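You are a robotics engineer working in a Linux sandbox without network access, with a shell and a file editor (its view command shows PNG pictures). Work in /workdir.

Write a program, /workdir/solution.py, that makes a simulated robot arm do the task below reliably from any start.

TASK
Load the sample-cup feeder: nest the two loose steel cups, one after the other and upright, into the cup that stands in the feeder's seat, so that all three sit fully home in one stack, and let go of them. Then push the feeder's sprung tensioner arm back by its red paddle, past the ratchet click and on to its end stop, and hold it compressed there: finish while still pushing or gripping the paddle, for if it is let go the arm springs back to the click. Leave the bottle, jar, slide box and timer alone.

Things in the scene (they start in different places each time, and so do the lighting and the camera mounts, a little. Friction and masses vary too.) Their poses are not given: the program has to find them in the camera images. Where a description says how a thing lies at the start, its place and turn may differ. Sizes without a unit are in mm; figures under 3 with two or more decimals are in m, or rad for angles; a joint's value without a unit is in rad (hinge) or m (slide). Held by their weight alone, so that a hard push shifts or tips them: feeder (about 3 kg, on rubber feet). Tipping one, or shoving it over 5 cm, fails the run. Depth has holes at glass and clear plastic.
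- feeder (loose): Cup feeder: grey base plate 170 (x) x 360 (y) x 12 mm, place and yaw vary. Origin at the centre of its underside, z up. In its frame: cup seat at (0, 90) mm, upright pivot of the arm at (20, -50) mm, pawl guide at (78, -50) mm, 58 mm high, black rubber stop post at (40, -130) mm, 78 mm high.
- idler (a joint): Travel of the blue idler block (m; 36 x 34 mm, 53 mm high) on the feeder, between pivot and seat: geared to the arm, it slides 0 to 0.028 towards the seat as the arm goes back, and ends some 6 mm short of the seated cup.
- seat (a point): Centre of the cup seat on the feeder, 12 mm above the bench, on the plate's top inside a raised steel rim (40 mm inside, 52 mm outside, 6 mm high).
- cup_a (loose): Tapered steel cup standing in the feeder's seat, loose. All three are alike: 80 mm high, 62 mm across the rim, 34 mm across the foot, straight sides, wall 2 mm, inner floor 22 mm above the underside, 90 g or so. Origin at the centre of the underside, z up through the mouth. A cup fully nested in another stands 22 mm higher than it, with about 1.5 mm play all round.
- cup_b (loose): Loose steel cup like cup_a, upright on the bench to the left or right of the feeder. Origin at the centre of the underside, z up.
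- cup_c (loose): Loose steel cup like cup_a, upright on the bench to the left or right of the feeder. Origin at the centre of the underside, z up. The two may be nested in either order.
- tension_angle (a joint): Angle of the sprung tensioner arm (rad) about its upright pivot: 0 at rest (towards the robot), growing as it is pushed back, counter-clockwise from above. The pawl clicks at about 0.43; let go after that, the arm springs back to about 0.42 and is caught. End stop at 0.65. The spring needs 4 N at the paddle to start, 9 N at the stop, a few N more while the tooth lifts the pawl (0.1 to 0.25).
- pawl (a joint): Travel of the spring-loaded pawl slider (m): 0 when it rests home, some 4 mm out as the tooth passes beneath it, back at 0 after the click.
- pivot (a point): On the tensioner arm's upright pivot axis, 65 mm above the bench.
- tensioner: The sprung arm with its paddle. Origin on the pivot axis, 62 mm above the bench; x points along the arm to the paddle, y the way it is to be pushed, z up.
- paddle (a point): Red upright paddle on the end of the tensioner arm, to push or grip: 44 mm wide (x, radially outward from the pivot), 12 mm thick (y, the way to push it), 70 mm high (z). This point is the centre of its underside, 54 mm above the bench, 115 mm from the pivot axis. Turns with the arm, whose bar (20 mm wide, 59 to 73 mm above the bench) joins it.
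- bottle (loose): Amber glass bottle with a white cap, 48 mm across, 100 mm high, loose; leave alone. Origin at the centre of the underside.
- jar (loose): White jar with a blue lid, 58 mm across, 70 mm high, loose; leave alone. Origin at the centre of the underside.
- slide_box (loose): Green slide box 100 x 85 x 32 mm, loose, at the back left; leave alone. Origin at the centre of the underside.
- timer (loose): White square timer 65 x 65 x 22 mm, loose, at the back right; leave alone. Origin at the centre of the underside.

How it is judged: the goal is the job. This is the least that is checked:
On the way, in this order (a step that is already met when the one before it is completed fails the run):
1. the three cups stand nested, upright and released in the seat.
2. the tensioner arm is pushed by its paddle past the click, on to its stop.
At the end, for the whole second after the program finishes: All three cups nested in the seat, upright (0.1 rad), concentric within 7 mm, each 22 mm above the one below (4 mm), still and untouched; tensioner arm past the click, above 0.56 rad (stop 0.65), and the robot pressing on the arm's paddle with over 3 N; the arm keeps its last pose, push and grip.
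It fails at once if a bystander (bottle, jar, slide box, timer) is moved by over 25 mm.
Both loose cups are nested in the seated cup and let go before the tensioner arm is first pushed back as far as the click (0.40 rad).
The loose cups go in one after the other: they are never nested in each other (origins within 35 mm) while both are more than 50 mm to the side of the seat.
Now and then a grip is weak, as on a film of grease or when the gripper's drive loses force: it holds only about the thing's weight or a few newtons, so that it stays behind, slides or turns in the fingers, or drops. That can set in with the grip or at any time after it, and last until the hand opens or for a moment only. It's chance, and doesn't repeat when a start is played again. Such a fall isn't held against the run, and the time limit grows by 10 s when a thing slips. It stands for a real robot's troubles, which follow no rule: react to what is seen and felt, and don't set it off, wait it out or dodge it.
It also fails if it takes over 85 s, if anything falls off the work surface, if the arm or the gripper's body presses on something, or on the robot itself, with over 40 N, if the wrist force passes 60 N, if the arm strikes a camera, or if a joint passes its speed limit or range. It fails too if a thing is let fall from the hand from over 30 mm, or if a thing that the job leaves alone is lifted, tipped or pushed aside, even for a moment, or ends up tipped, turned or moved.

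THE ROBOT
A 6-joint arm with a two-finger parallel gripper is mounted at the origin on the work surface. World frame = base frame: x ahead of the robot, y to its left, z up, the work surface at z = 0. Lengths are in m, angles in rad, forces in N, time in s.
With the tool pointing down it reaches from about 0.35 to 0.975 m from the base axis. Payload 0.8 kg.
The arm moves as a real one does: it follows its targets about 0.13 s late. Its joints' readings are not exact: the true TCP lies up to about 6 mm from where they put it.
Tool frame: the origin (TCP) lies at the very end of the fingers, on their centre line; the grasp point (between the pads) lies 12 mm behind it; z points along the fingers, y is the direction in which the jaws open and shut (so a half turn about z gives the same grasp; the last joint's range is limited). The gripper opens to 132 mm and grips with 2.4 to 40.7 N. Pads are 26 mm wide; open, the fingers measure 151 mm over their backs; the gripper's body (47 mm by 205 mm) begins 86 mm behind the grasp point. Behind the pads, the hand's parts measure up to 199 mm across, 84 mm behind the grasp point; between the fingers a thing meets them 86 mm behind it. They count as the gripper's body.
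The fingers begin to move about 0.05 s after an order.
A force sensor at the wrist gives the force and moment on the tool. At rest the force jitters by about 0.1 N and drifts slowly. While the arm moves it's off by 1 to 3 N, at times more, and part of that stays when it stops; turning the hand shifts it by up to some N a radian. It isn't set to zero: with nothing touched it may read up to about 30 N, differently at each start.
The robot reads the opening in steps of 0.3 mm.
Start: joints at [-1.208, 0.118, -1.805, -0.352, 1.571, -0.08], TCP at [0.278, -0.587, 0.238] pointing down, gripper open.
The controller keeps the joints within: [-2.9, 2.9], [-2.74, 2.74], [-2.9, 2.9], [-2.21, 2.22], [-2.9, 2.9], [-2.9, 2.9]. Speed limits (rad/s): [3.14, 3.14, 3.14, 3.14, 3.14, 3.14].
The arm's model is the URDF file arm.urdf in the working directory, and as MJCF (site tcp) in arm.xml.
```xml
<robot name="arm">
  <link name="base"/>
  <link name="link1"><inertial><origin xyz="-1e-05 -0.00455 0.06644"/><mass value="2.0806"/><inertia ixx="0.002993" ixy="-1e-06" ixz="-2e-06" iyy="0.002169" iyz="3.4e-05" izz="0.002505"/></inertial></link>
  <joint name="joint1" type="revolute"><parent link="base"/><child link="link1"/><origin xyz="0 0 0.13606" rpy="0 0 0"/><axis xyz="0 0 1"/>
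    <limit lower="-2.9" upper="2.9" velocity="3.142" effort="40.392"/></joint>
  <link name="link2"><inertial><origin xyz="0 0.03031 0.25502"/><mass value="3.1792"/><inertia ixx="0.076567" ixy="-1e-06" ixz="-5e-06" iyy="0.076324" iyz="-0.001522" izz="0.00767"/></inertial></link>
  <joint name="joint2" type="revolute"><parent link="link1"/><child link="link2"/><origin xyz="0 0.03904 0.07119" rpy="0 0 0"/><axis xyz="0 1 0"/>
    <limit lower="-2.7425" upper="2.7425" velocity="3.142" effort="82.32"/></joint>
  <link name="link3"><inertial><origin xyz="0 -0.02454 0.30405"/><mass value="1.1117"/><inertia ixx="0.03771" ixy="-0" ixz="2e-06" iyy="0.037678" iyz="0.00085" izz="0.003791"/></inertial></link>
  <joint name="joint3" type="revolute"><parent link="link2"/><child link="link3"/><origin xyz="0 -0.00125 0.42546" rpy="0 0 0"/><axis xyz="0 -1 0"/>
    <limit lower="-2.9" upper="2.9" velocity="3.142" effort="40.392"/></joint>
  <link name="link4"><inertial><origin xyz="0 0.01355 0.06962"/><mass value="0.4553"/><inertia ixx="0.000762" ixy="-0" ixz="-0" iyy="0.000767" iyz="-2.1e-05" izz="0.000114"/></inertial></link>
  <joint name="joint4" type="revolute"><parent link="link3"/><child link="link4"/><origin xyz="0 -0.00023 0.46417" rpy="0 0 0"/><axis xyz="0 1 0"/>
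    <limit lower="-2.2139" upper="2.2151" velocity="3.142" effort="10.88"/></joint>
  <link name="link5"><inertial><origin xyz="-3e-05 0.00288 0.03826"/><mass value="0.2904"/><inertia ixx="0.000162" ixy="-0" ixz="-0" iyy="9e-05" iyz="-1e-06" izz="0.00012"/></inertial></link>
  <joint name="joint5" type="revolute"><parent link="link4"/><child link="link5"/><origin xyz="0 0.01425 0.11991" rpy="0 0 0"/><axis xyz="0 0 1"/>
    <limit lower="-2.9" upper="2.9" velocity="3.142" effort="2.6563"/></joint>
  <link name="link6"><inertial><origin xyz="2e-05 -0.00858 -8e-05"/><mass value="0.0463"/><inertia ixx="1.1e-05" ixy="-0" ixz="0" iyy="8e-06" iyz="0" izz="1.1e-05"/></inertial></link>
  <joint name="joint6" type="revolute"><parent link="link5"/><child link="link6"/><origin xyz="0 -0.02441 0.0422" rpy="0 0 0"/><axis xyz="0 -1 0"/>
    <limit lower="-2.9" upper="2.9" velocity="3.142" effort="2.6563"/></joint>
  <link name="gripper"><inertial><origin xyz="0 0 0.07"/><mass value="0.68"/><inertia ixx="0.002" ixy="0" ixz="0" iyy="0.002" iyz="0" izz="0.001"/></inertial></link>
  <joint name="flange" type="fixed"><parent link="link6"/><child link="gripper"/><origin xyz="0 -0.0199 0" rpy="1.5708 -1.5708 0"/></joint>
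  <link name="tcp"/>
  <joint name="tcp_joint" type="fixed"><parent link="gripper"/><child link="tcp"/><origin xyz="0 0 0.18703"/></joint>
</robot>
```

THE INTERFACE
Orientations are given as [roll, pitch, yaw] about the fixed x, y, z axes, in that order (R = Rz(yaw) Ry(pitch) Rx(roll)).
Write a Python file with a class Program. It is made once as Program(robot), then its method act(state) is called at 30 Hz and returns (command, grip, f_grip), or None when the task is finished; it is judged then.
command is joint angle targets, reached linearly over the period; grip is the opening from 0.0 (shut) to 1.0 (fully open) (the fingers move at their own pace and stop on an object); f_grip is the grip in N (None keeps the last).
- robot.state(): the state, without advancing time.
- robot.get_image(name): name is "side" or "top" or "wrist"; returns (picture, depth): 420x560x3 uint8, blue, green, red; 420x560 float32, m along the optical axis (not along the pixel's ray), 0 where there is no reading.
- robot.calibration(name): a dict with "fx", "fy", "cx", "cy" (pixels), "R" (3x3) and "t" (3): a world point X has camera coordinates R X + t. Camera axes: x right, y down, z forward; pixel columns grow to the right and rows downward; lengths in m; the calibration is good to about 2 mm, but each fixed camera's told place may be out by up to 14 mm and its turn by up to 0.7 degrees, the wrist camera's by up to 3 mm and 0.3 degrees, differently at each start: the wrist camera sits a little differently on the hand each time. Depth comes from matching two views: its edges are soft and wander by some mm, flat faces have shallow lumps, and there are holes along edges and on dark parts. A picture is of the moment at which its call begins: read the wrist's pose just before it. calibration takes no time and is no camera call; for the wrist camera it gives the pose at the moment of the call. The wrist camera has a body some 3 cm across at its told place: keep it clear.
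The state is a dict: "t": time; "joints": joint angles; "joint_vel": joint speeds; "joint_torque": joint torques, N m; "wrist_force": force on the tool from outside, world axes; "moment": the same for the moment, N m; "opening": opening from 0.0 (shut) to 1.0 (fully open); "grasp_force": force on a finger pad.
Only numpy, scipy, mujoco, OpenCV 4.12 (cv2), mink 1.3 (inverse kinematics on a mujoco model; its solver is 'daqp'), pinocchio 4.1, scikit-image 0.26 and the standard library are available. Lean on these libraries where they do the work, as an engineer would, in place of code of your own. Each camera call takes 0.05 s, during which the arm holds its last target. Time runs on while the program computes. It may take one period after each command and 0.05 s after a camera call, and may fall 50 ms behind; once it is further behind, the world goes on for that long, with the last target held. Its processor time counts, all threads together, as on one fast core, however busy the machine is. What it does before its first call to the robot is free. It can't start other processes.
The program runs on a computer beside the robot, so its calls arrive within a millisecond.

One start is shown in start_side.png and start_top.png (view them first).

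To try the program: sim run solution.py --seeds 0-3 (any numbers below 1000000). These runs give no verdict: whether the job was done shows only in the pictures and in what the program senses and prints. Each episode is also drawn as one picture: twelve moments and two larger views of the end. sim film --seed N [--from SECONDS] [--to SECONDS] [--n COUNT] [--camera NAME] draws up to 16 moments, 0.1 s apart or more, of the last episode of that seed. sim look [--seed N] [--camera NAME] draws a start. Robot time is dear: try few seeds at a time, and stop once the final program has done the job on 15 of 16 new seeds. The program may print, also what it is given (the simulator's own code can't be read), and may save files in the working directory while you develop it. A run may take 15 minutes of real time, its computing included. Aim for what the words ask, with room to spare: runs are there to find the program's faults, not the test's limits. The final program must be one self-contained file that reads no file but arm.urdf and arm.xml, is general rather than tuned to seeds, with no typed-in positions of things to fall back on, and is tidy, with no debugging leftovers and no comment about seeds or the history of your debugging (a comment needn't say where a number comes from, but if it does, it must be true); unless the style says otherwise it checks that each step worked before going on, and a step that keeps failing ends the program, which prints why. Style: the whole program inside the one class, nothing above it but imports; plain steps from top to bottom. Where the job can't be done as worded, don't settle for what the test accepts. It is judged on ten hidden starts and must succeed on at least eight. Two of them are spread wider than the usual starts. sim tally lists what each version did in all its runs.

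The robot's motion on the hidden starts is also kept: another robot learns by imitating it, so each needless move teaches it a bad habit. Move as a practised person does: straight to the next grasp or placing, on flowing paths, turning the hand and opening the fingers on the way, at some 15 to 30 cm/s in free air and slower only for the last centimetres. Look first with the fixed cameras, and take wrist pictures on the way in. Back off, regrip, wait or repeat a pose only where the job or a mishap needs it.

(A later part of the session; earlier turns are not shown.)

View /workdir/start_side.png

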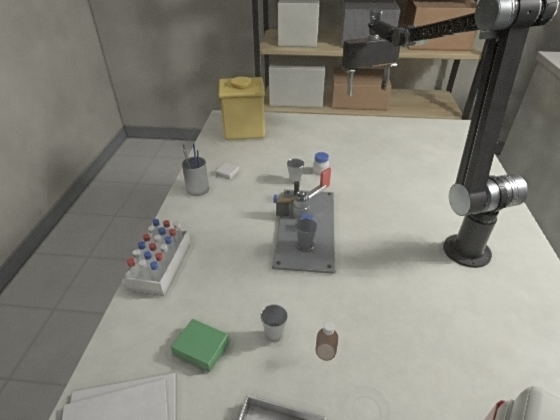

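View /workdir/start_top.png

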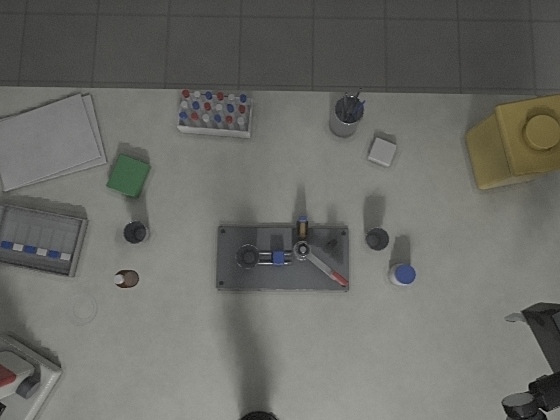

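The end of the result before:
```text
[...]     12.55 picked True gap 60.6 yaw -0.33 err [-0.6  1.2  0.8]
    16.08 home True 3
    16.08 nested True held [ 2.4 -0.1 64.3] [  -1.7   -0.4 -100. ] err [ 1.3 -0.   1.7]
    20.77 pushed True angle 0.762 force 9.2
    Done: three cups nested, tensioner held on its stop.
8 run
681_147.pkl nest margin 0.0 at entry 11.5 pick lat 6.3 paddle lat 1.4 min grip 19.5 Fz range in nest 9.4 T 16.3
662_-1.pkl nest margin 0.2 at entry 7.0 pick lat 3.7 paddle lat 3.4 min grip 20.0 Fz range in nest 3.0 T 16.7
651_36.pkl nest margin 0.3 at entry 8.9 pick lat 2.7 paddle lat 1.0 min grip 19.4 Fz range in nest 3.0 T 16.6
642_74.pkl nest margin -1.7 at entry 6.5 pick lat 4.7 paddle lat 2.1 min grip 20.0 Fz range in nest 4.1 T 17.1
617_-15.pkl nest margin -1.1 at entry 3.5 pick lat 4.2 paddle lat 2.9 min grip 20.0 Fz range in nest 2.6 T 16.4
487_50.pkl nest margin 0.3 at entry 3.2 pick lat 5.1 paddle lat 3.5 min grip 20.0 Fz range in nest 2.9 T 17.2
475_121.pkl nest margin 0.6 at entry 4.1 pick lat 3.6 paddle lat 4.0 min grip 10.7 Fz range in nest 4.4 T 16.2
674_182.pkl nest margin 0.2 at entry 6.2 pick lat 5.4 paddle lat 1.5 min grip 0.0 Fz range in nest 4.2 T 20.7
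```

```bash
cd /workdir; grep -A9 "tag 681_147" /tmp/o.txt; python dev/a2.py 681_147 5.5 7.0 1;  python dev/a2.py 674_182 2.1 5 3; grep -A25 "tag 674_182" /tmp/o.txt | grep paddle; python dev/a2.py 674_182 17.8 21 3; python dev/a2.py 662_-1 15.7 21 2; sim film --seed 27 --from 18.5 --to 22 --n 6 --camera wrist
```

```bash
cd /workdir; tail -9 /tmp/o.txt; cp $(grep "seed 27 drawn" /tmp/o.txt | sed 's/.*picture: //') pics/last.png
```

View /workdir/pics/last.png

```text
    0.00 tag 681_147 mount [ 0.6  0.2 -2.5]
    3.38   fit pick moved [-3.3 11.9  4.3] axis [  0.   0. 100.]
    3.73   fit pick moved [ 0.  -0.1 -0.9] axis [  0.   0. 100.]
    4.52 picked True gap 59.5 yaw -1.02 err [0.4 0.2 0.8]
    6.18   fit nest moved [ 0.6  0.2 -0.4] axis [  1.3   0.1 100. ]
    6.18   fit nest moved [-3.4 13.7  5.3] axis [  0.   0. 100.]
    6.50   fit nest moved [-0.2  0.2  0.1] axis [  1.7  -0.6 100. ]
    6.88   fit nest moved [ 5.5  0.4 12.8] axis [ -0.2   1.1 100. ]
    6.88 home False 1
    The cup is not home in the stack.
5.52 nest cmd [-183.    83.4   93.1] act [-229.4  105.6   81.2] v23 F [-0.7  0.8 -1.3] 59.2 20.0
5.55 nest cmd [-174.5   79.5   93.2] act [-222.4  104.1   83.4] v23 F [-0.8  1.  -0.8] 59.2 20.0
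5.58 nest cmd [-166.    75.6   93.2] act [-214.9  101.4   84.8] v24 F [-0.6  1.8 -2.2] 59.2 20.0
5.62 nest cmd [-157.6   71.8   93.2] act [-206.5   97.    85.6] v29 F [-0.1  0.7 -2.6] 59.2 20.0
5.65 nest cmd [-149.1   67.9   93.2] act [-197.8   92.    86.1] v30 F [-0.9  1.3 -2. ] 59.2 20.0
5.68 nest cmd [-140.6   64.    93.2] act [-189.    87.2   86.5] v30 F [-1.1  1.9 -1.4] 59.2 20.0
5.72 nest cmd [-132.1   60.2   93.2] act [-180.3   82.6   86.7] v30 F [-1.1  0.8 -0.6] 59.2 20.0
5.75 nest cmd [-123.6   56.3   93.2] act [-171.8   78.8   86.8] v28 F [-0.7  1.2 -1. ] 59.2 20.0
5.78 nest cmd [-115.1   52.4   93.2] act [-163.5   75.6   86.8] v27 F [-1.8 -0.  -1.6] 59.2 20.0
5.82 nest cmd [-106.6   48.6   93.2] act [-155.3   72.4   86.7] v26 F [-0.8  0.3 -1.7] 59.2 20.0
5.85 nest cmd [-98.1  44.7  93.2] act [-147.    69.3   86.7] v27 F [ 0.   0.7 -1. ] 59.2 20.0
5.88 nest cmd [-89.6  40.8  93.2] act [-138.6   66.2   86.7] v27 F [-0.6  0.1 -0.5] 59.2 20.0
5.92 nest cmd [-81.1  37.   93.1] act [-130.2   62.8   86.7] v27 F [-1.   0.8 -0.2] 59.2 20.0
5.95 nest cmd [-72.6  33.1  92.7] act [-121.6   58.9   86.7] v28 F [-3.   0.5 -0.8] 59.2 20.0
5.98 nest cmd [-64.2  29.2  92. ] act [-113.    55.    86.7] v29 F [-1.   0.4 -0. ] 59.2 20.0
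6.02 nest cmd [-55.7  25.4  91. ] act [-104.4   51.2   86.6] v28 F [-1.3  1.3 -0.9] 59.2 20.0
6.05 nest cmd [-47.5  21.6  89.6] act [-95.7  47.5  86.5] v28 F [-1.1  0.7 -1.1] 59.2 20.0
6.08 nest cmd [-39.5  18.   87.8] act [-87.1  43.9  86.3] v28 F [-0.4  1.1 -0.5] 59.2 20.0
6.12 nest cmd [-32.2  14.6  85.5] act [-78.5  40.2  85.9] v28 F [0.  0.7 0.3] 59.2 20.0
6.15 nest cmd [-25.4  11.6  82.9] act [-69.9  36.6  85.1] v28 F [0.2 0.3 0.4] 59.2 20.0
6.18 nest cmd [-15.4  -4.6  74.1] act [-57.4  19.4  78.4] v28 F [ 0.7 -0.9  0.1] 59.2 20.0
6.27 nest cmd [-10.8  -5.7  71.2] act [-39.5  10.   73.9] v25 F [ 0.5  1.3 -1.3] 59.2 20.0
6.30 nest cmd [-7.  -5.9 68.2] act [-35.3   5.6  71.8] v19 F [-0.8  0.9 -1.6] 59.2 20.0
6.33 nest cmd [-4.1 -5.7 64.9] act [-30.4   0.7  69.8] v22 F [ 0.2  0.1 -3.1] 59.2 20.0
6.37 nest cmd [-1.9 -5.3 61.3] act [-24.9  -4.6  67.7] v24 F [ 2.4 -1.1 -1.6] 59.2 20.0
6.40 nest cmd [-0.3 -4.7 57.2] act [-20.3  -8.3  65.6] v19 F [ 0.8 -2.2 -0.3] 59.2 20.0
6.43 nest cmd [ 0.6 -4.1 52.5] act [-16.7  -6.8  63.2] v14 F [-0.1  0.3  0. ] 59.2 20.0
6.47 nest cmd [ 1.  -3.4 47.3] act [-13.7  -3.8  60.3] v15 F [ 0.3  0.8 -1.6] 59.2 20.0
6.50 nest cmd [ 0.8 -2.6 57.3] act [-11.4  -1.4  57.3] v14 F [-3.5  2.1  5.9] 59.2 20.0
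6.58 nest cmd [ 0.8 -2.6 57.3] act [-5.9 -0.7 49.6] v11 F [ 1.  -0.2 -1.3] 59.2 20.0
6.62 nest cmd [ 0.8 -2.6 57.3] act [-6.8 -0.7 46. ] v11 F [ 0.2 -0.  -2.7] 59.2 20.0
6.65 nest cmd [ 0.8 -2.6 57.3] act [-8.  -0.5 44.2] v7 F [-1.9  0.6 -3.4] 59.2 20.0
6.68 nest cmd [ 0.8 -2.6 57.3] act [-7.4  0.  45.4] v4 F [-1.6 -0.1 -2.6] 59.2 20.0
6.72 nest cmd [ 0.8 -2.6 57.3] act [-4.6  0.8 49. ] v14 F [ 1.4  1.2 -1.7] 59.2 20.0
6.75 nest cmd [ 0.8 -2.6 57.3] act [-1.5  1.5 53.1] v16 F [ 0.6  0.9 -0.7] 59.2 20.0
6.78 nest cmd [ 0.8 -2.6 57.3] act [ 0.8  1.7 56. ] v11 F [0.6 0.3 0.5] 60.2 0.6
6.82 nest cmd [ 0.8 -2.6 57.3] act [ 1.8  1.5 57.2] v5 F [0.  0.4 0.4] 63.7 0.0
6.85 nest cmd [ 0.8 -2.6 57.3] act [ 1.5  1.2 57. ] v1 F [ 0.   0.9 -0.2] 68.9 0.0
6.88 find cmd [ 0.8 -2.6 57.3] act [ 0.9  0.6 56.2] v4 F [-0.4  0.5 -0.5] 75.1 0.0
6.97 find cmd [ 0.8 -2.6 57.3] act [ 0.6 -0.8 55.5] v2 F [-0.2  0.3 -0.9] 85.5 0.0
7.00 find cmd [ 0.8 -2.6 57.3] act [ 1.3 -1.1 56.3] v3 F [-0.2  0.5 -0.1] 86.9 0.0
2.15 pick cmd [ 0.  0. -0.] act [2.4 1.2 1.2] v1 F [-0.6  0.3 -0.2] 78.2 0.0
2.25 nest cmd [-308.3 -605.5  -34.4] act [-307.2 -605.3  -34.2] v3 F [-0.4 -0.1 -0.4] 59.5 21.2
2.35 nest cmd [-308.3 -605.5  -30.5] act [-307.2 -605.5  -34.2] v0 F [-0.4  0.6 -0.2] 59.5 20.0
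2.45 nest cmd [-308.3 -605.5  -20.2] act [-307.7 -605.1  -34.3] v1 F [ 0.5 -0.5 -0.3] 59.9 4.6
2.55 nest cmd [-308.3 -605.5   -2.7] act [-311.2 -601.8  -32.5] v6 F [ 0.6  1.  -2.1] 59.9 1.9
2.65 nest cmd [-308.3 -605.5   21.4] act [-312.7 -600.2  -20.9] v14 F [ 0.6  0.6 -1.1] 59.9 1.8
2.75 find cmd [-308.3 -605.5   55.3] act [-312.7 -600.2   -1. ] v23 F [ 0.9 -0.7 -0.3] 29.4 0.0
2.85 find cmd [-308.3 -605.5   68.5] act [-312.7 -600.7   26.9] v31 F [-1.9  2.  -1.1] 32.2 0.0
2.95 find cmd [-308.3 -605.5   72.1] act [-309.6 -604.4   54.7] v22 F [ 0.6 -0.1  1.5] 51.2 0.0
3.05 find cmd [-308.3 -605.5   72.6] act [-310.1 -602.5   62.8] v5 F [ 0.3  0.  -0.7] 71.6 0.0
3.15 find cmd [-308.3 -605.5   72.6] act [-310.1 -601.9   65.4] v3 F [-0.3  0.6 -0.9] 85.8 0.0
3.25 pick cmd [  2.3  -3.4 107.5] act [  1.2  -1.3 103.7] v3 F [-0.3  0.1 -0.7] 87.6 0.0
3.50 pick cmd [  2.2  -3.3 103.5] act [  2.1  -2.6 106.3] v1 F [-0.1  0.5 -0.4] 87.9 0.0
3.60 pick cmd [ 2.  -2.9 93. ] act [  2.   -3.1 106.3] v1 F [-0.4  0.6 -1.5] 87.9 0.0
3.70 pick cmd [ 1.6 -2.4 75.6] act [  5.6  -7.7 107.9] v7 F [-0.  -0.3  0.9] 87.9 0.0
3.80 pick cmd [ 1.1 -1.7 52.6] act [ 4.9 -7.8 94.3] v21 F [-0.6 -0.9  1. ] 87.9 0.0
3.90 pick cmd [ 0.7 -1.  31.4] act [ 4.1 -6.2 72.5] v21 F [-1.6  1.3 -0.1] 87.9 0.0
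4.00 pick cmd [ 0.4 -0.5 16.8] act [ 3.8 -5.7 50.6] v22 F [ 0.4  0.4 -0.7] 87.9 0.0
4.10 pick cmd [ 0.2 -0.2  7.5] act [ 2.8 -4.3 31.6] v17 F [-0.6  1.1 -1.3] 87.9 0.0
4.20 pick cmd [ 0.  -0.1  1.6] act [ 2.9 -4.6 19.9] v10 F [ 0.2  0.4 -0.8] 87.9 0.0
4.30 pick cmd [ 0. -0.  0.] act [ 2.3 -3.7 10.7] v9 F [-0.8  0.  -0.2] 87.9 0.0
4.40 pick cmd [-0. -0. -0.] act [ 1.  -1.8  4.2] v5 F [ 0.1  1.  -0.6] 87.9 0.0
4.50 pick cmd [-0. -0. -0.] act [ 0.8 -1.6  2.5] v1 F [-0.2  0.7 -0.3] 87.9 0.0
4.60 pick cmd [-0. -0. -0.] act [ 0.5 -1.1  1.5] v1 F [ 0.   0.9 -0.4] 78.2 0.0
4.70 nest cmd [-310.1 -600.9  -34.6] act [-310.  -601.6  -34.3] v0 F [-0.8  0.5  0.2] 59.5 19.7
4.80 nest cmd [-310.1 -600.9  -30.7] act [-309.9 -601.6  -34.3] v0 F [-0.3  0.5 -0.1] 59.2 20.0
4.90 nest cmd [-310.1 -600.9  -20.4] act [-310.2 -601.3  -34.3] v1 F [0.5 0.  0.9] 59.2 20.0
5.00 nest cmd [-310.1 -600.9   -2.9] act [-313.7 -597.   -33.1] v7 F [-0.1  0.7 -2.3] 59.2 20.0
17.80 tension cmd [-0.3  0.  35.2] act [ 4.1  3.1 65.5] v9 F [-0.5  0.1  1.6] 0.3 0.0
17.90 tension cmd [-0.1  0.  18.5] act [ 1.3  0.4 48.8] v19 F [-0.5  1.  -0.5] 0.3 0.0
18.00 tension cmd [-0.   0.   7.2] act [ 1.1 -0.8 31.9] v16 F [-0.   0.3 -1.5] 0.3 0.0
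18.10 tension cmd [-0.   0.   1.3] act [ 0.7 -0.3 17.7] v13 F [-0.3 -0.2 -1.2] 0.3 0.0
18.20 tension cmd [-0.  0.  0.] act [0.8 0.6 8.3] v8 F [-0.4  0.1 -1.4] 0.3 0.0
18.30 cmd -0.115 act -0.131 r 115.8 F [0.4 0.  0.6]
18.40 cmd -0.055 act -0.127 r 115.4 F [0.3 0.7 1.1]
18.50 cmd 0.025 act -0.125 r 116.3 F [ 0.1 -0.1  0.9]
18.60 cmd 0.105 act -0.111 r 115.9 F [-0.8  0.7 -0.1]
18.70 cmd 0.185 act 0.003 r 116.9 F [1.6 0.5 0.9]
18.80 cmd 0.265 act 0.047 r 115.5 F [ 3.1 -3.9  2.6]
18.90 cmd 0.345 act 0.111 r 115.0 F [ 4.9 -9.   7.8]
19.00 cmd 0.425 act 0.203 r 115.1 F [ 2.5 -7.   4.6]
19.10 cmd 0.505 act 0.290 r 115.3 F [ 2.3 -6.2  5.7]
19.20 cmd 0.585 act 0.377 r 115.3 F [ 2.2 -6.7  3.9]
19.30 cmd 0.655 act 0.460 r 115.3 F [ 1.1 -7.5  5.5]
19.40 cmd 0.695 act 0.537 r 115.3 F [ 1.  -9.2  5.6]
19.50 cmd 0.712 act 0.593 r 115.3 F [ 0.2 -9.6  5.9]
19.60 cmd 0.727 act 0.623 r 115.3 F [ 0.4 -9.   5.9]
19.70 cmd 0.742 act 0.642 r 115.4 F [ 0.4 -9.4  6.3]
19.80 cmd 0.757 act 0.657 r 115.3 F [ 0.1 -8.9  6.2]
19.90 cmd 0.772 act 0.671 r 115.1 F [-0.3 -9.7  6.2]
20.00 cmd 0.787 act 0.687 r 115.0 F [-0.1 -9.4  6.1]
20.10 cmd 0.802 act 0.702 r 114.8 F [-0.3 -9.7  5.9]
20.20 cmd 0.817 act 0.718 r 114.7 F [-0.6 -9.4  5.9]
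20.30 cmd 0.832 act 0.733 r 114.7 F [-0.7 -9.2  6.1]
20.40 cmd 0.837 act 0.748 r 114.7 F [-0.6 -9.4  5.6]
20.50 cmd 0.837 act 0.759 r 114.6 F [-0.9 -8.8  6. ]
20.60 cmd 0.837 act 0.761 r 114.6 F [-0.6 -9.3  6.3]
20.70 cmd 0.837 act 0.762 r 114.6 F [-0.9 -9.4  6.3]
15.76 cmd 0.658 act 0.504 r 118.2 F [-0.5 -5.9  6.3]
15.82 cmd 0.675 act 0.547 r 118.2 F [ 0.4 -7.   7. ]
15.89 cmd 0.685 act 0.580 r 118.1 F [-0.8 -7.   6.5]
15.96 cmd 0.695 act 0.602 r 118.2 F [-0.5 -8.2  6.1]
16.02 cmd 0.705 act 0.616 r 118.2 F [-0.2 -7.9  6.6]
16.09 cmd 0.715 act 0.627 r 118.2 F [-0.2 -8.2  6.7]
16.16 cmd 0.725 act 0.638 r 118.2 F [-0.3 -8.3  6.7]
16.23 cmd 0.735 act 0.647 r 118.2 F [-0.7 -8.   6.3]
16.29 cmd 0.745 act 0.655 r 118.2 F [ -0.8 -10.3   7.9]
16.36 cmd 0.730 act 0.662 r 118.3 F [ -1.1 -10.5   8.1]
16.43 cmd 0.730 act 0.670 r 118.0 F [-0.5 -7.8  5.9]
16.49 cmd 0.730 act 0.669 r 118.1 F [-0.5 -8.1  6.3]
16.56 cmd 0.730 act 0.669 r 118.1 F [-0.5 -8.2  6.6]
16.62 cmd 0.730 act 0.669 r 118.1 F [-0.6 -8.2  6.6]
16.69 cmd 0.730 act 0.669 r 118.0 F [-0.5 -8.1  6.4]
picture: /workdir/pics/part_5_27.png
```

```text
seed 20 drawn, picture: /workdir/pics/film_41_20.png
seed 21 drawn, picture: /workdir/pics/film_41_21.png
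seed 22 drawn, picture: /workdir/pics/film_41_22.png
seed 23 drawn, picture: /workdir/pics/film_41_23.png
seed 24 drawn, picture: /workdir/pics/film_41_24.png
seed 25 drawn, picture: /workdir/pics/film_41_25.png
seed 26 drawn, picture: /workdir/pics/film_41_26.png
seed 27 drawn, picture: /workdir/pics/film_41_27.png
8 run
```

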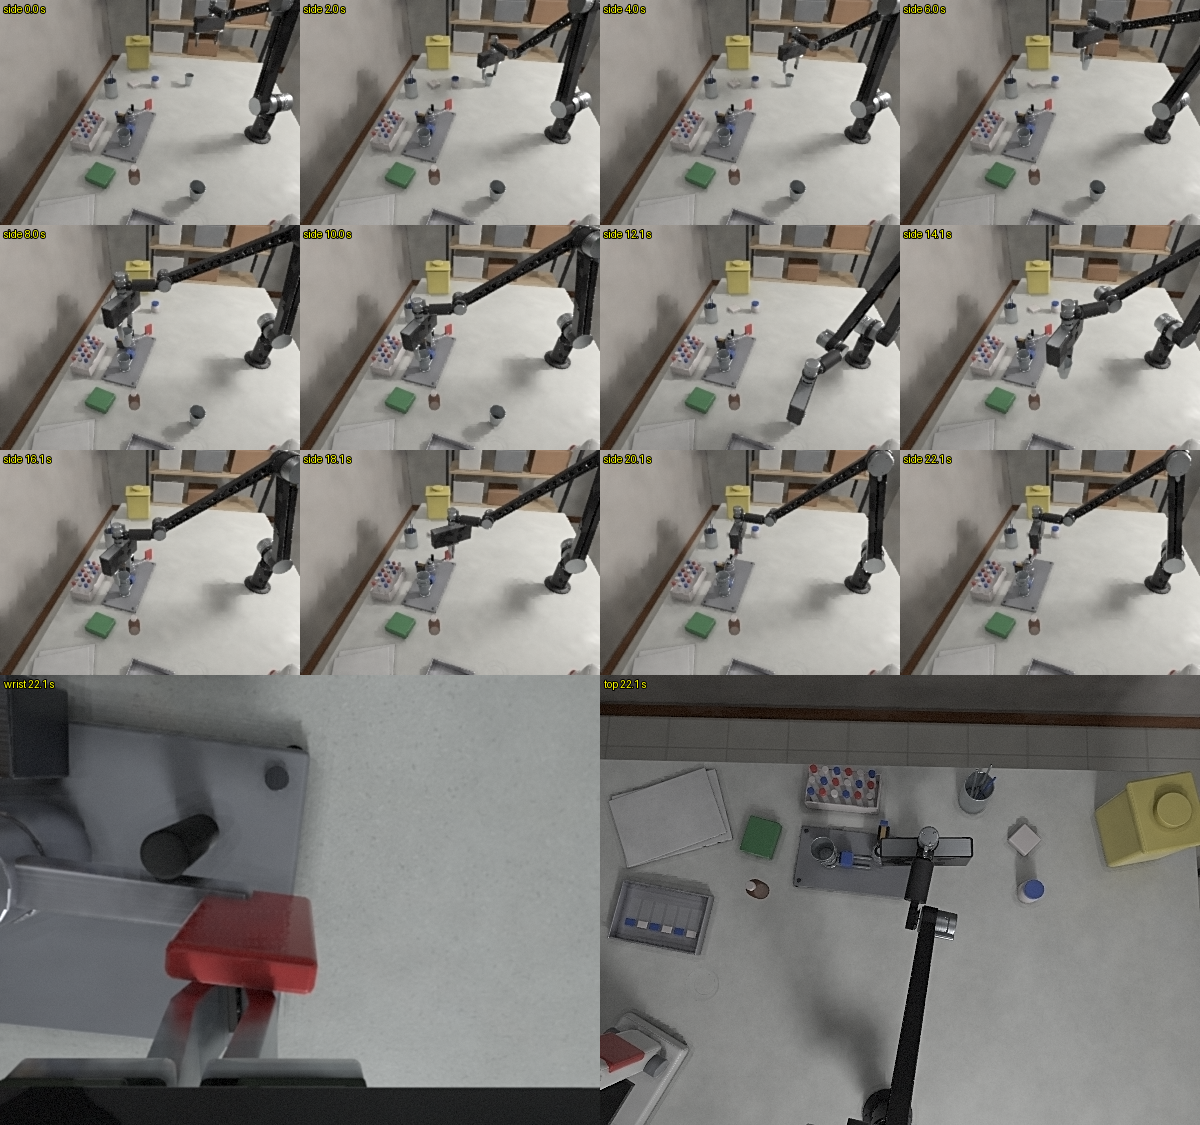

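```bash
cd /workdir; python - <<'E'
import cv2,numpy as np
ims=[]
for s in range(20,28):
    a=cv2.imread('pics/film_41_%d.png'%s)[675:,:600][20:340,0:340]; a=cv2.resize(cv2.convertScaleAbs(a,alpha=1.5),None,fx=1.55,fy=1.55,interpolation=cv2.INTER_CUBIC); cv2.putText(a,str(s),(440,30),0,1,(0,0,255),2); ims.append(a)
cv2.imwrite('pics/w.png',np.vstack([np.hstack(ims[:4]),np.hstack(ims[4:])]))
E
for t in 651_36 487_50 617_-15 475_121 681_147; do echo $t; python dev/a2.py $t 10 21 2 | grep "^[0-9.]* cmd" | awk '$5>0.5' | head -14; done
```

View /workdir/pics/w.png

```text
651_36
15.91 cmd 0.668 act 0.533 r 110.4 F [-3.3 -9.   7.7]
15.97 cmd 0.680 act 0.575 r 110.3 F [-3.6 -8.7  7.8]
16.04 cmd 0.690 act 0.603 r 110.1 F [-3.2 -9.6  7.3]
16.11 cmd 0.700 act 0.621 r 110.1 F [-3.7 -9.8  7.7]
16.18 cmd 0.710 act 0.634 r 110.1 F [-4.2 -9.9  7.4]
16.24 cmd 0.720 act 0.642 r 110.1 F [ -4.7 -12.1   9.6]
16.31 cmd 0.705 act 0.643 r 110.4 F [ -6.2 -16.1  12.7]
16.38 cmd 0.705 act 0.651 r 110.5 F [ -4.3 -11.3   9.1]
16.44 cmd 0.705 act 0.651 r 110.6 F [ -3.8 -10.9   8.7]
16.51 cmd 0.705 act 0.650 r 110.6 F [ -3.9 -10.4   8.5]
16.57 cmd 0.705 act 0.650 r 110.6 F [ -3.8 -10.5   8.4]
16.64 cmd 0.705 act 0.650 r 110.6 F [ -3.9 -10.2   8.3]
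487_50
16.39 cmd 0.668 act 0.532 r 112.6 F [-3.2 -8.5  6.8]
16.46 cmd 0.680 act 0.572 r 112.5 F [-3.4 -7.8  6.8]
16.52 cmd 0.690 act 0.600 r 112.5 F [-3.5 -9.5  7.4]
16.59 cmd 0.700 act 0.618 r 112.5 F [-3.5 -9.6  7.1]
16.66 cmd 0.710 act 0.630 r 112.5 F [ -4.2 -10.    6.9]
16.73 cmd 0.720 act 0.641 r 112.5 F [ -4.3 -10.1   7.6]
16.79 cmd 0.730 act 0.646 r 112.8 F [ -4.6 -11.4   7.6]
16.86 cmd 0.715 act 0.646 r 113.5 F [ -5.3 -12.9   9.6]
16.93 cmd 0.715 act 0.654 r 113.5 F [-3.3 -9.2  5.6]
16.99 cmd 0.715 act 0.652 r 113.5 F [-3.7 -9.6  6.1]
17.06 cmd 0.715 act 0.653 r 113.5 F [-3.7 -9.3  5.9]
17.12 cmd 0.715 act 0.653 r 113.4 F [-3.9 -9.4  6. ]
17.19 cmd 0.715 act 0.653 r 113.4 F [-3.8 -9.1  6.1]
617_-15
15.58 cmd 0.658 act 0.508 r 112.1 F [-0.7 -7.7  5.7]
15.65 cmd 0.675 act 0.553 r 112.0 F [-2.  -8.   5.6]
15.72 cmd 0.685 act 0.588 r 111.9 F [-2.9 -8.5  5.6]
15.78 cmd 0.695 act 0.610 r 111.9 F [-3.  -9.3  6.7]
15.85 cmd 0.705 act 0.624 r 111.9 F [-3.2 -9.6  6.8]
15.92 cmd 0.715 act 0.636 r 111.9 F [-3.8 -9.2  6.7]
15.98 cmd 0.705 act 0.642 r 112.0 F [ -3.5 -11.3   7.4]
16.05 cmd 0.705 act 0.655 r 112.1 F [-3.4 -8.5  6.2]
16.12 cmd 0.705 act 0.654 r 112.2 F [-3.9 -9.8  7. ]
16.18 cmd 0.705 act 0.655 r 112.1 F [-3.8 -9.1  6.6]
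16.25 cmd 0.705 act 0.654 r 112.2 F [-3.6 -9.   6.5]
16.32 cmd 0.705 act 0.655 r 112.1 F [-3.7 -9.3  6.6]
475_121
15.31 cmd 0.658 act 0.507 r 113.8 F [-1.5 -7.6  5.7]
15.38 cmd 0.675 act 0.552 r 113.8 F [-2.6 -7.6  6.9]
15.44 cmd 0.685 act 0.586 r 113.8 F [-2.5 -7.7  6.8]
15.51 cmd 0.695 act 0.607 r 113.8 F [-3.3 -7.9  7.9]
15.57 cmd 0.705 act 0.622 r 113.8 F [-2.8 -8.2  7.3]
15.64 cmd 0.715 act 0.633 r 113.9 F [-2.9 -8.7  7. ]
15.71 cmd 0.725 act 0.643 r 113.9 F [-3.  -8.8  7.3]
15.78 cmd 0.735 act 0.652 r 113.9 F [ -3.7 -10.8   8.7]
15.84 cmd 0.720 act 0.654 r 114.3 F [ -4.5 -12.4   9.6]
15.91 cmd 0.720 act 0.662 r 114.2 F [-3.3 -8.8  6.5]
15.97 cmd 0.720 act 0.662 r 114.2 F [-3.8 -9.2  7. ]
16.04 cmd 0.720 act 0.662 r 114.2 F [-3.7 -8.9  6.9]
16.11 cmd 0.720 act 0.662 r 114.2 F [-3.6 -9.   6.7]
16.18 cmd 0.720 act 0.662 r 114.2 F [-3.7 -9.   6.8]
681_147
15.43 cmd 0.685 act 0.506 r 116.2 F [ 3.6 -9.7  6.6]
15.50 cmd 0.702 act 0.553 r 116.0 F [ 2.2 -9.2  6. ]
15.57 cmd 0.712 act 0.588 r 115.9 F [ 1.5 -8.5  5.2]
15.63 cmd 0.722 act 0.610 r 116.0 F [ 2.  -9.4  5.4]
15.70 cmd 0.732 act 0.625 r 116.0 F [ 1.9 -9.9  5.3]
15.77 cmd 0.742 act 0.636 r 116.0 F [ 1.9 -9.7  5.7]
15.83 cmd 0.752 act 0.647 r 116.1 F [  1.8 -10.1   5.6]
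15.90 cmd 0.762 act 0.653 r 116.1 F [  2.2 -13.3   8.8]
15.97 cmd 0.747 act 0.655 r 116.3 F [  2.7 -16.3  10.7]
16.03 cmd 0.747 act 0.663 r 116.1 F [  2.2 -11.4   6.8]
16.10 cmd 0.747 act 0.663 r 115.9 F [  1.8 -11.8   7.3]
16.17 cmd 0.747 act 0.663 r 116.0 F [  1.8 -11.6   7. ]
16.23 cmd 0.747 act 0.663 r 116.0 F [  1.8 -11.6   7.1]
16.30 cmd 0.747 act 0.663 r 116.0 F [  1.9 -11.5   7.2]
```

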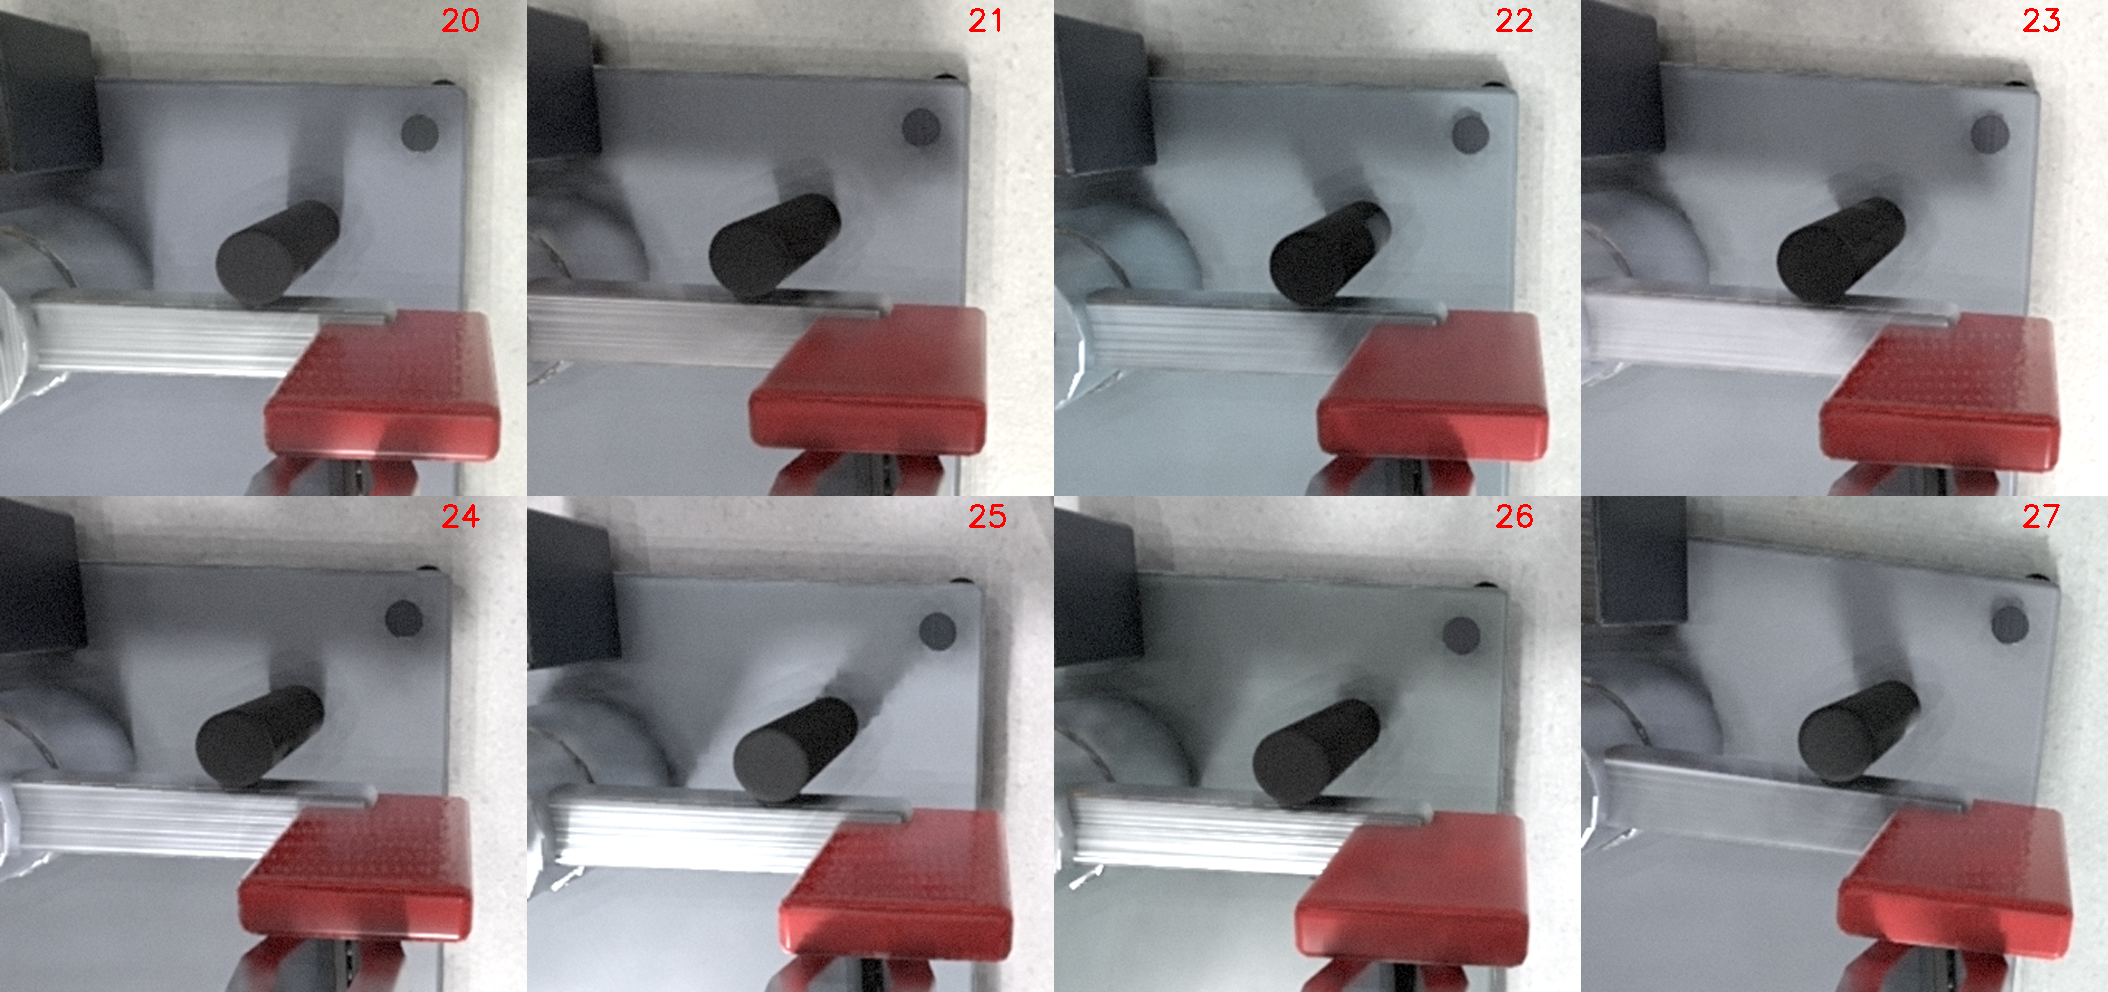

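```bash
cd /workdir; cat > dev/push0.py <<'E'
import numpy as np
from scipy.spatial.transform import Rotation
_n={}; exec(open('/workdir/dev/wrap.py').read(),_n); W=_n['Program']
class Program(W):
    LEAN,SINK=0.0,0.0
    def job(s):
        s.calibrate_wrist_camera(); s.survey(); s.stack=s.stack-[0,0,.02]; yield from s.tension()
    def push_pose(s,a):
        yaw=s.wrap(s.rest_bearing+np.pi/2)+a
        R=Rotation.from_euler('xyz',[np.pi,s.LEAN,yaw])
        d=(0.018 if s.LEAN else 0.027)+s.SINK*max(a,0)/0.75
        c=s.pivot*[1,1,0]+Rotation.from_euler('z',yaw).apply([-0.006,-0.115,0.127])+R.apply([-0.013,0,d])
        return np.r_[c,np.pi,s.LEAN,yaw]
    def push_paddle(s):
        F0=s.state['wrist_force']; a=s.PUSH_START; k=0; r=0
        while r<0.73 and a<0.95:
            r,f=s.feel_paddle(F0); a+=(0.8 if r<0.42 else 0.2)/30; s.pose=s.push_pose(a); k+=1
            F=(s.state['wrist_force']-F0)@Rotation.from_euler('z',s.pose[5]).as_matrix()
            if k%3==0 and r>0.1: print('cmd %.3f act %.3f'%(a,r),F,'z cmd %.1f act %.1f'%(s.pose[2]*1e3,s.tcp()[0][2]*1e3),s.state['joint_torque'][3:])
            yield
        return True
E
for v in "0.0,0.016" "0.4,0.0" "0.4,0.016"; do sed "s/LEAN,SINK=0.0,0.0/LEAN,SINK=$v/" dev/push0.py > dev/push1.py; echo == $v; sim run dev/push1.py --seeds 27 | grep -v "drawn\|printed"; done
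```

```text
== 0.0,0.016
seed 27: ran (6.7 s, 0.08 s of it while the program computed)
  peaks (forces smoothed over 0.04 s; joint_speed as a share of its limit): {'wrist_N': 13.51, 'joint_speed': 0.34}
    0.00 tag 674_182 mount [0.9 1.6 0.3]
    2.60   paddle True [-3.6 -4.7  0. ]
    2.82   paddle True [-3.7  4.6  0. ]
    cmd 0.350 act 0.142 [-8.3 -1.3  7.5] z cmd 92.5 act 90.0 [-3.3 -0.  -0.3]
    cmd 0.430 act 0.229 [-7.3 -0.5  5.7] z cmd 90.8 act 88.8 [-3.1  0.1 -0.2]
    cmd 0.510 act 0.323 [-6.4 -0.2  5.9] z cmd 89.1 act 88.0 [-3.  -0.1 -0.1]
    cmd 0.590 act 0.413 [-7.2 -0.6  6.6] z cmd 87.4 act 87.0 [-2.7 -0.1 -0.3]
    cmd 0.610 act 0.496 [-7.1  0.7  8.2] z cmd 87.0 act 85.5 [-2.4  0.1 -0.2]
    cmd 0.630 act 0.551 [-8.2  0.2  8.4] z cmd 86.6 act 85.5 [-2.3 -0.  -0.2]
    cmd 0.650 act 0.571 [-8.   0.7  7.2] z cmd 86.1 act 84.1 [-2.1  0.  -0.1]
    cmd 0.670 act 0.591 [-8.5 -0.2  7. ] z cmd 85.7 act 83.4 [-2.   0.  -0.2]
    cmd 0.690 act 0.615 [-8.8  0.2  7.7] z cmd 85.3 act 83.4 [-1.6  0.1 -0.1]
    cmd 0.710 act 0.639 [-8.7  0.7  9.4] z cmd 84.9 act 83.4 [-1.3  0.1 -0.2]
    cmd 0.730 act 0.662 [-8.7  0.8  8.7] z cmd 84.4 act 83.4 [-1.5  0.1 -0.1]
    cmd 0.750 act 0.685 [-9.   0.7  9.4] z cmd 84.0 act 83.4 [-1.4  0.1 -0.2]
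    cmd 0.770 act 0.700 [-9.6  1.   8.9] z cmd 83.6 act 82.6 [-1.6  0.1 -0.2]
    cmd 0.790 act 0.715 [-10.2   1.9   9.3] z cmd 83.1 act 81.7 [-1.5  0.  -0.2]
1 run
== 0.4,0.0
seed 27: ran (6.86 s, 0.07 s of it while the program computed)
  peaks (forces smoothed over 0.04 s; joint_speed as a share of its limit): {'wrist_N': 13.01, 'joint_speed': 0.25}
    0.00 tag 674_182 mount [0.9 1.6 0.3]
    2.62   paddle True [-3.7 -4.8  0. ]
    2.81   paddle True [0.4 0.5 0. ]
    cmd 0.350 act 0.151 [-7.  -1.   5.1] z cmd 115.5 act 110.9 [-2.  -0.1 -0.2]
    cmd 0.430 act 0.241 [-6.  -0.7  5.8] z cmd 115.5 act 111.0 [-1.8  0.  -0.2]
    cmd 0.510 act 0.320 [-6.3 -0.2  5.7] z cmd 115.5 act 110.9 [-2.  -0.1 -0. ]
    cmd 0.590 act 0.403 [-7.2 -1.   6.3] z cmd 115.5 act 111.0 [-1.8 -0.1 -0.2]
    cmd 0.610 act 0.476 [-7.9  0.6  7.3] z cmd 115.5 act 111.0 [-2.1  0.1 -0.1]
    cmd 0.630 act 0.523 [-8.5 -0.2  7.5] z cmd 115.5 act 111.0 [-2.2 -0.1 -0.1]
    cmd 0.650 act 0.549 [-8.5  0.4  7.9] z cmd 115.5 act 111.0 [-2.2  0.  -0.1]
    cmd 0.670 act 0.569 [-8.6 -0.4  7.3] z cmd 115.5 act 111.0 [-2.3  0.  -0.2]
    cmd 0.690 act 0.589 [-9.2  0.1  7.7] z cmd 115.5 act 111.0 [-2.2  0.  -0.1]
    cmd 0.710 act 0.609 [-9.2  0.2  8.8] z cmd 115.5 act 111.0 [-2.2  0.1 -0.2]
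    cmd 0.730 act 0.628 [-8.9  0.2  7.8] z cmd 115.5 act 111.0 [-2.4  0.  -0.1]
    cmd 0.750 act 0.643 [-10.6   0.6   9.5] z cmd 115.5 act 111.0 [-2.5  0.1 -0.2]
    cmd 0.770 act 0.666 [-9.5  0.3  8.4] z cmd 115.5 act 111.1 [-2.4  0.1 -0.2]
    cmd 0.790 act 0.685 [-9.5  1.6  8.6] z cmd 115.5 act 111.1 [-2.4 -0.  -0.2]
    cmd 0.810 act 0.705 [-9.5  1.2  8.6] z cmd 115.5 act 111.1 [-2.3 -0.  -0.2]
    cmd 0.830 act 0.726 [-9.7  1.3  7.9] z cmd 115.5 act 111.1 [-2.4  0.  -0.2]
1 run
== 0.4,0.016
seed 27: ran (6.93 s, 0.12 s of it while the program computed)
  peaks (forces smoothed over 0.04 s; joint_speed as a share of its limit): {'wrist_N': 28.11, 'joint_speed': 0.28}
    0.00 tag 674_182 mount [0.9 1.6 0.3]
    2.67   paddle True [-3.7 -4.7  0. ]
    2.85   paddle True [0.3 0.3 0. ]
    cmd 0.350 act 0.145 [-10.   -3.   12.3] z cmd 108.6 act 109.6 [-2.2 -0.1 -0.2]
    cmd 0.430 act 0.249 [-8.  -1.4 10.7] z cmd 107.0 act 109.5 [-1.8  0.  -0.2]
    cmd 0.510 act 0.338 [-7.3 -0.6 11.7] z cmd 105.5 act 109.3 [-1.6 -0.1 -0. ]
    cmd 0.570 act 0.426 [-7.5  0.5 13.4] z cmd 104.3 act 109.2 [-1.4 -0.  -0.2]
    cmd 0.590 act 0.498 [-8.2 -0.3 14.2] z cmd 103.9 act 109.1 [-1.5  0.1 -0.1]
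    cmd 0.610 act 0.534 [-9.1 -0.4 16.1] z cmd 103.5 act 109.0 [-1.7 -0.1 -0.1]
    cmd 0.630 act 0.558 [-8.6 -0.4 16.1] z cmd 103.1 act 109.0 [-1.7  0.  -0.1]
    cmd 0.650 act 0.579 [-8.7 -0.1 15.7] z cmd 102.7 act 109.0 [-1.8  0.  -0.2]
    cmd 0.670 act 0.600 [-9.8  0.6 17.2] z cmd 102.3 act 109.0 [-1.6  0.  -0. ]
    cmd 0.690 act 0.620 [-9.2  0.6 17.7] z cmd 101.9 act 108.9 [-1.5  0.  -0.2]
    cmd 0.710 act 0.640 [-9.2  0.6 18.1] z cmd 101.5 act 108.9 [-1.7 -0.  -0. ]
    cmd 0.730 act 0.643 [-14.6   1.6  21.8] z cmd 101.1 act 108.9 [-2.4  0.1 -0.2]
    cmd 0.750 act 0.651 [-16.2   1.9  23.5] z cmd 100.7 act 108.8 [-2.9  0.1 -0.2]
    cmd 0.770 act 0.683 [-12.9   1.9  21.2] z cmd 100.4 act 108.8 [-2.9 -0.  -0.2]
    cmd 0.790 act 0.696 [-15.1   2.6  22.9] z cmd 100.0 act 108.7 [-2.8  0.  -0.2]
    cmd 0.810 act 0.720 [-14.3   2.5  22.5] z cmd 99.6 act 108.7 [-3.1  0.1 -0.2]
1 run
```

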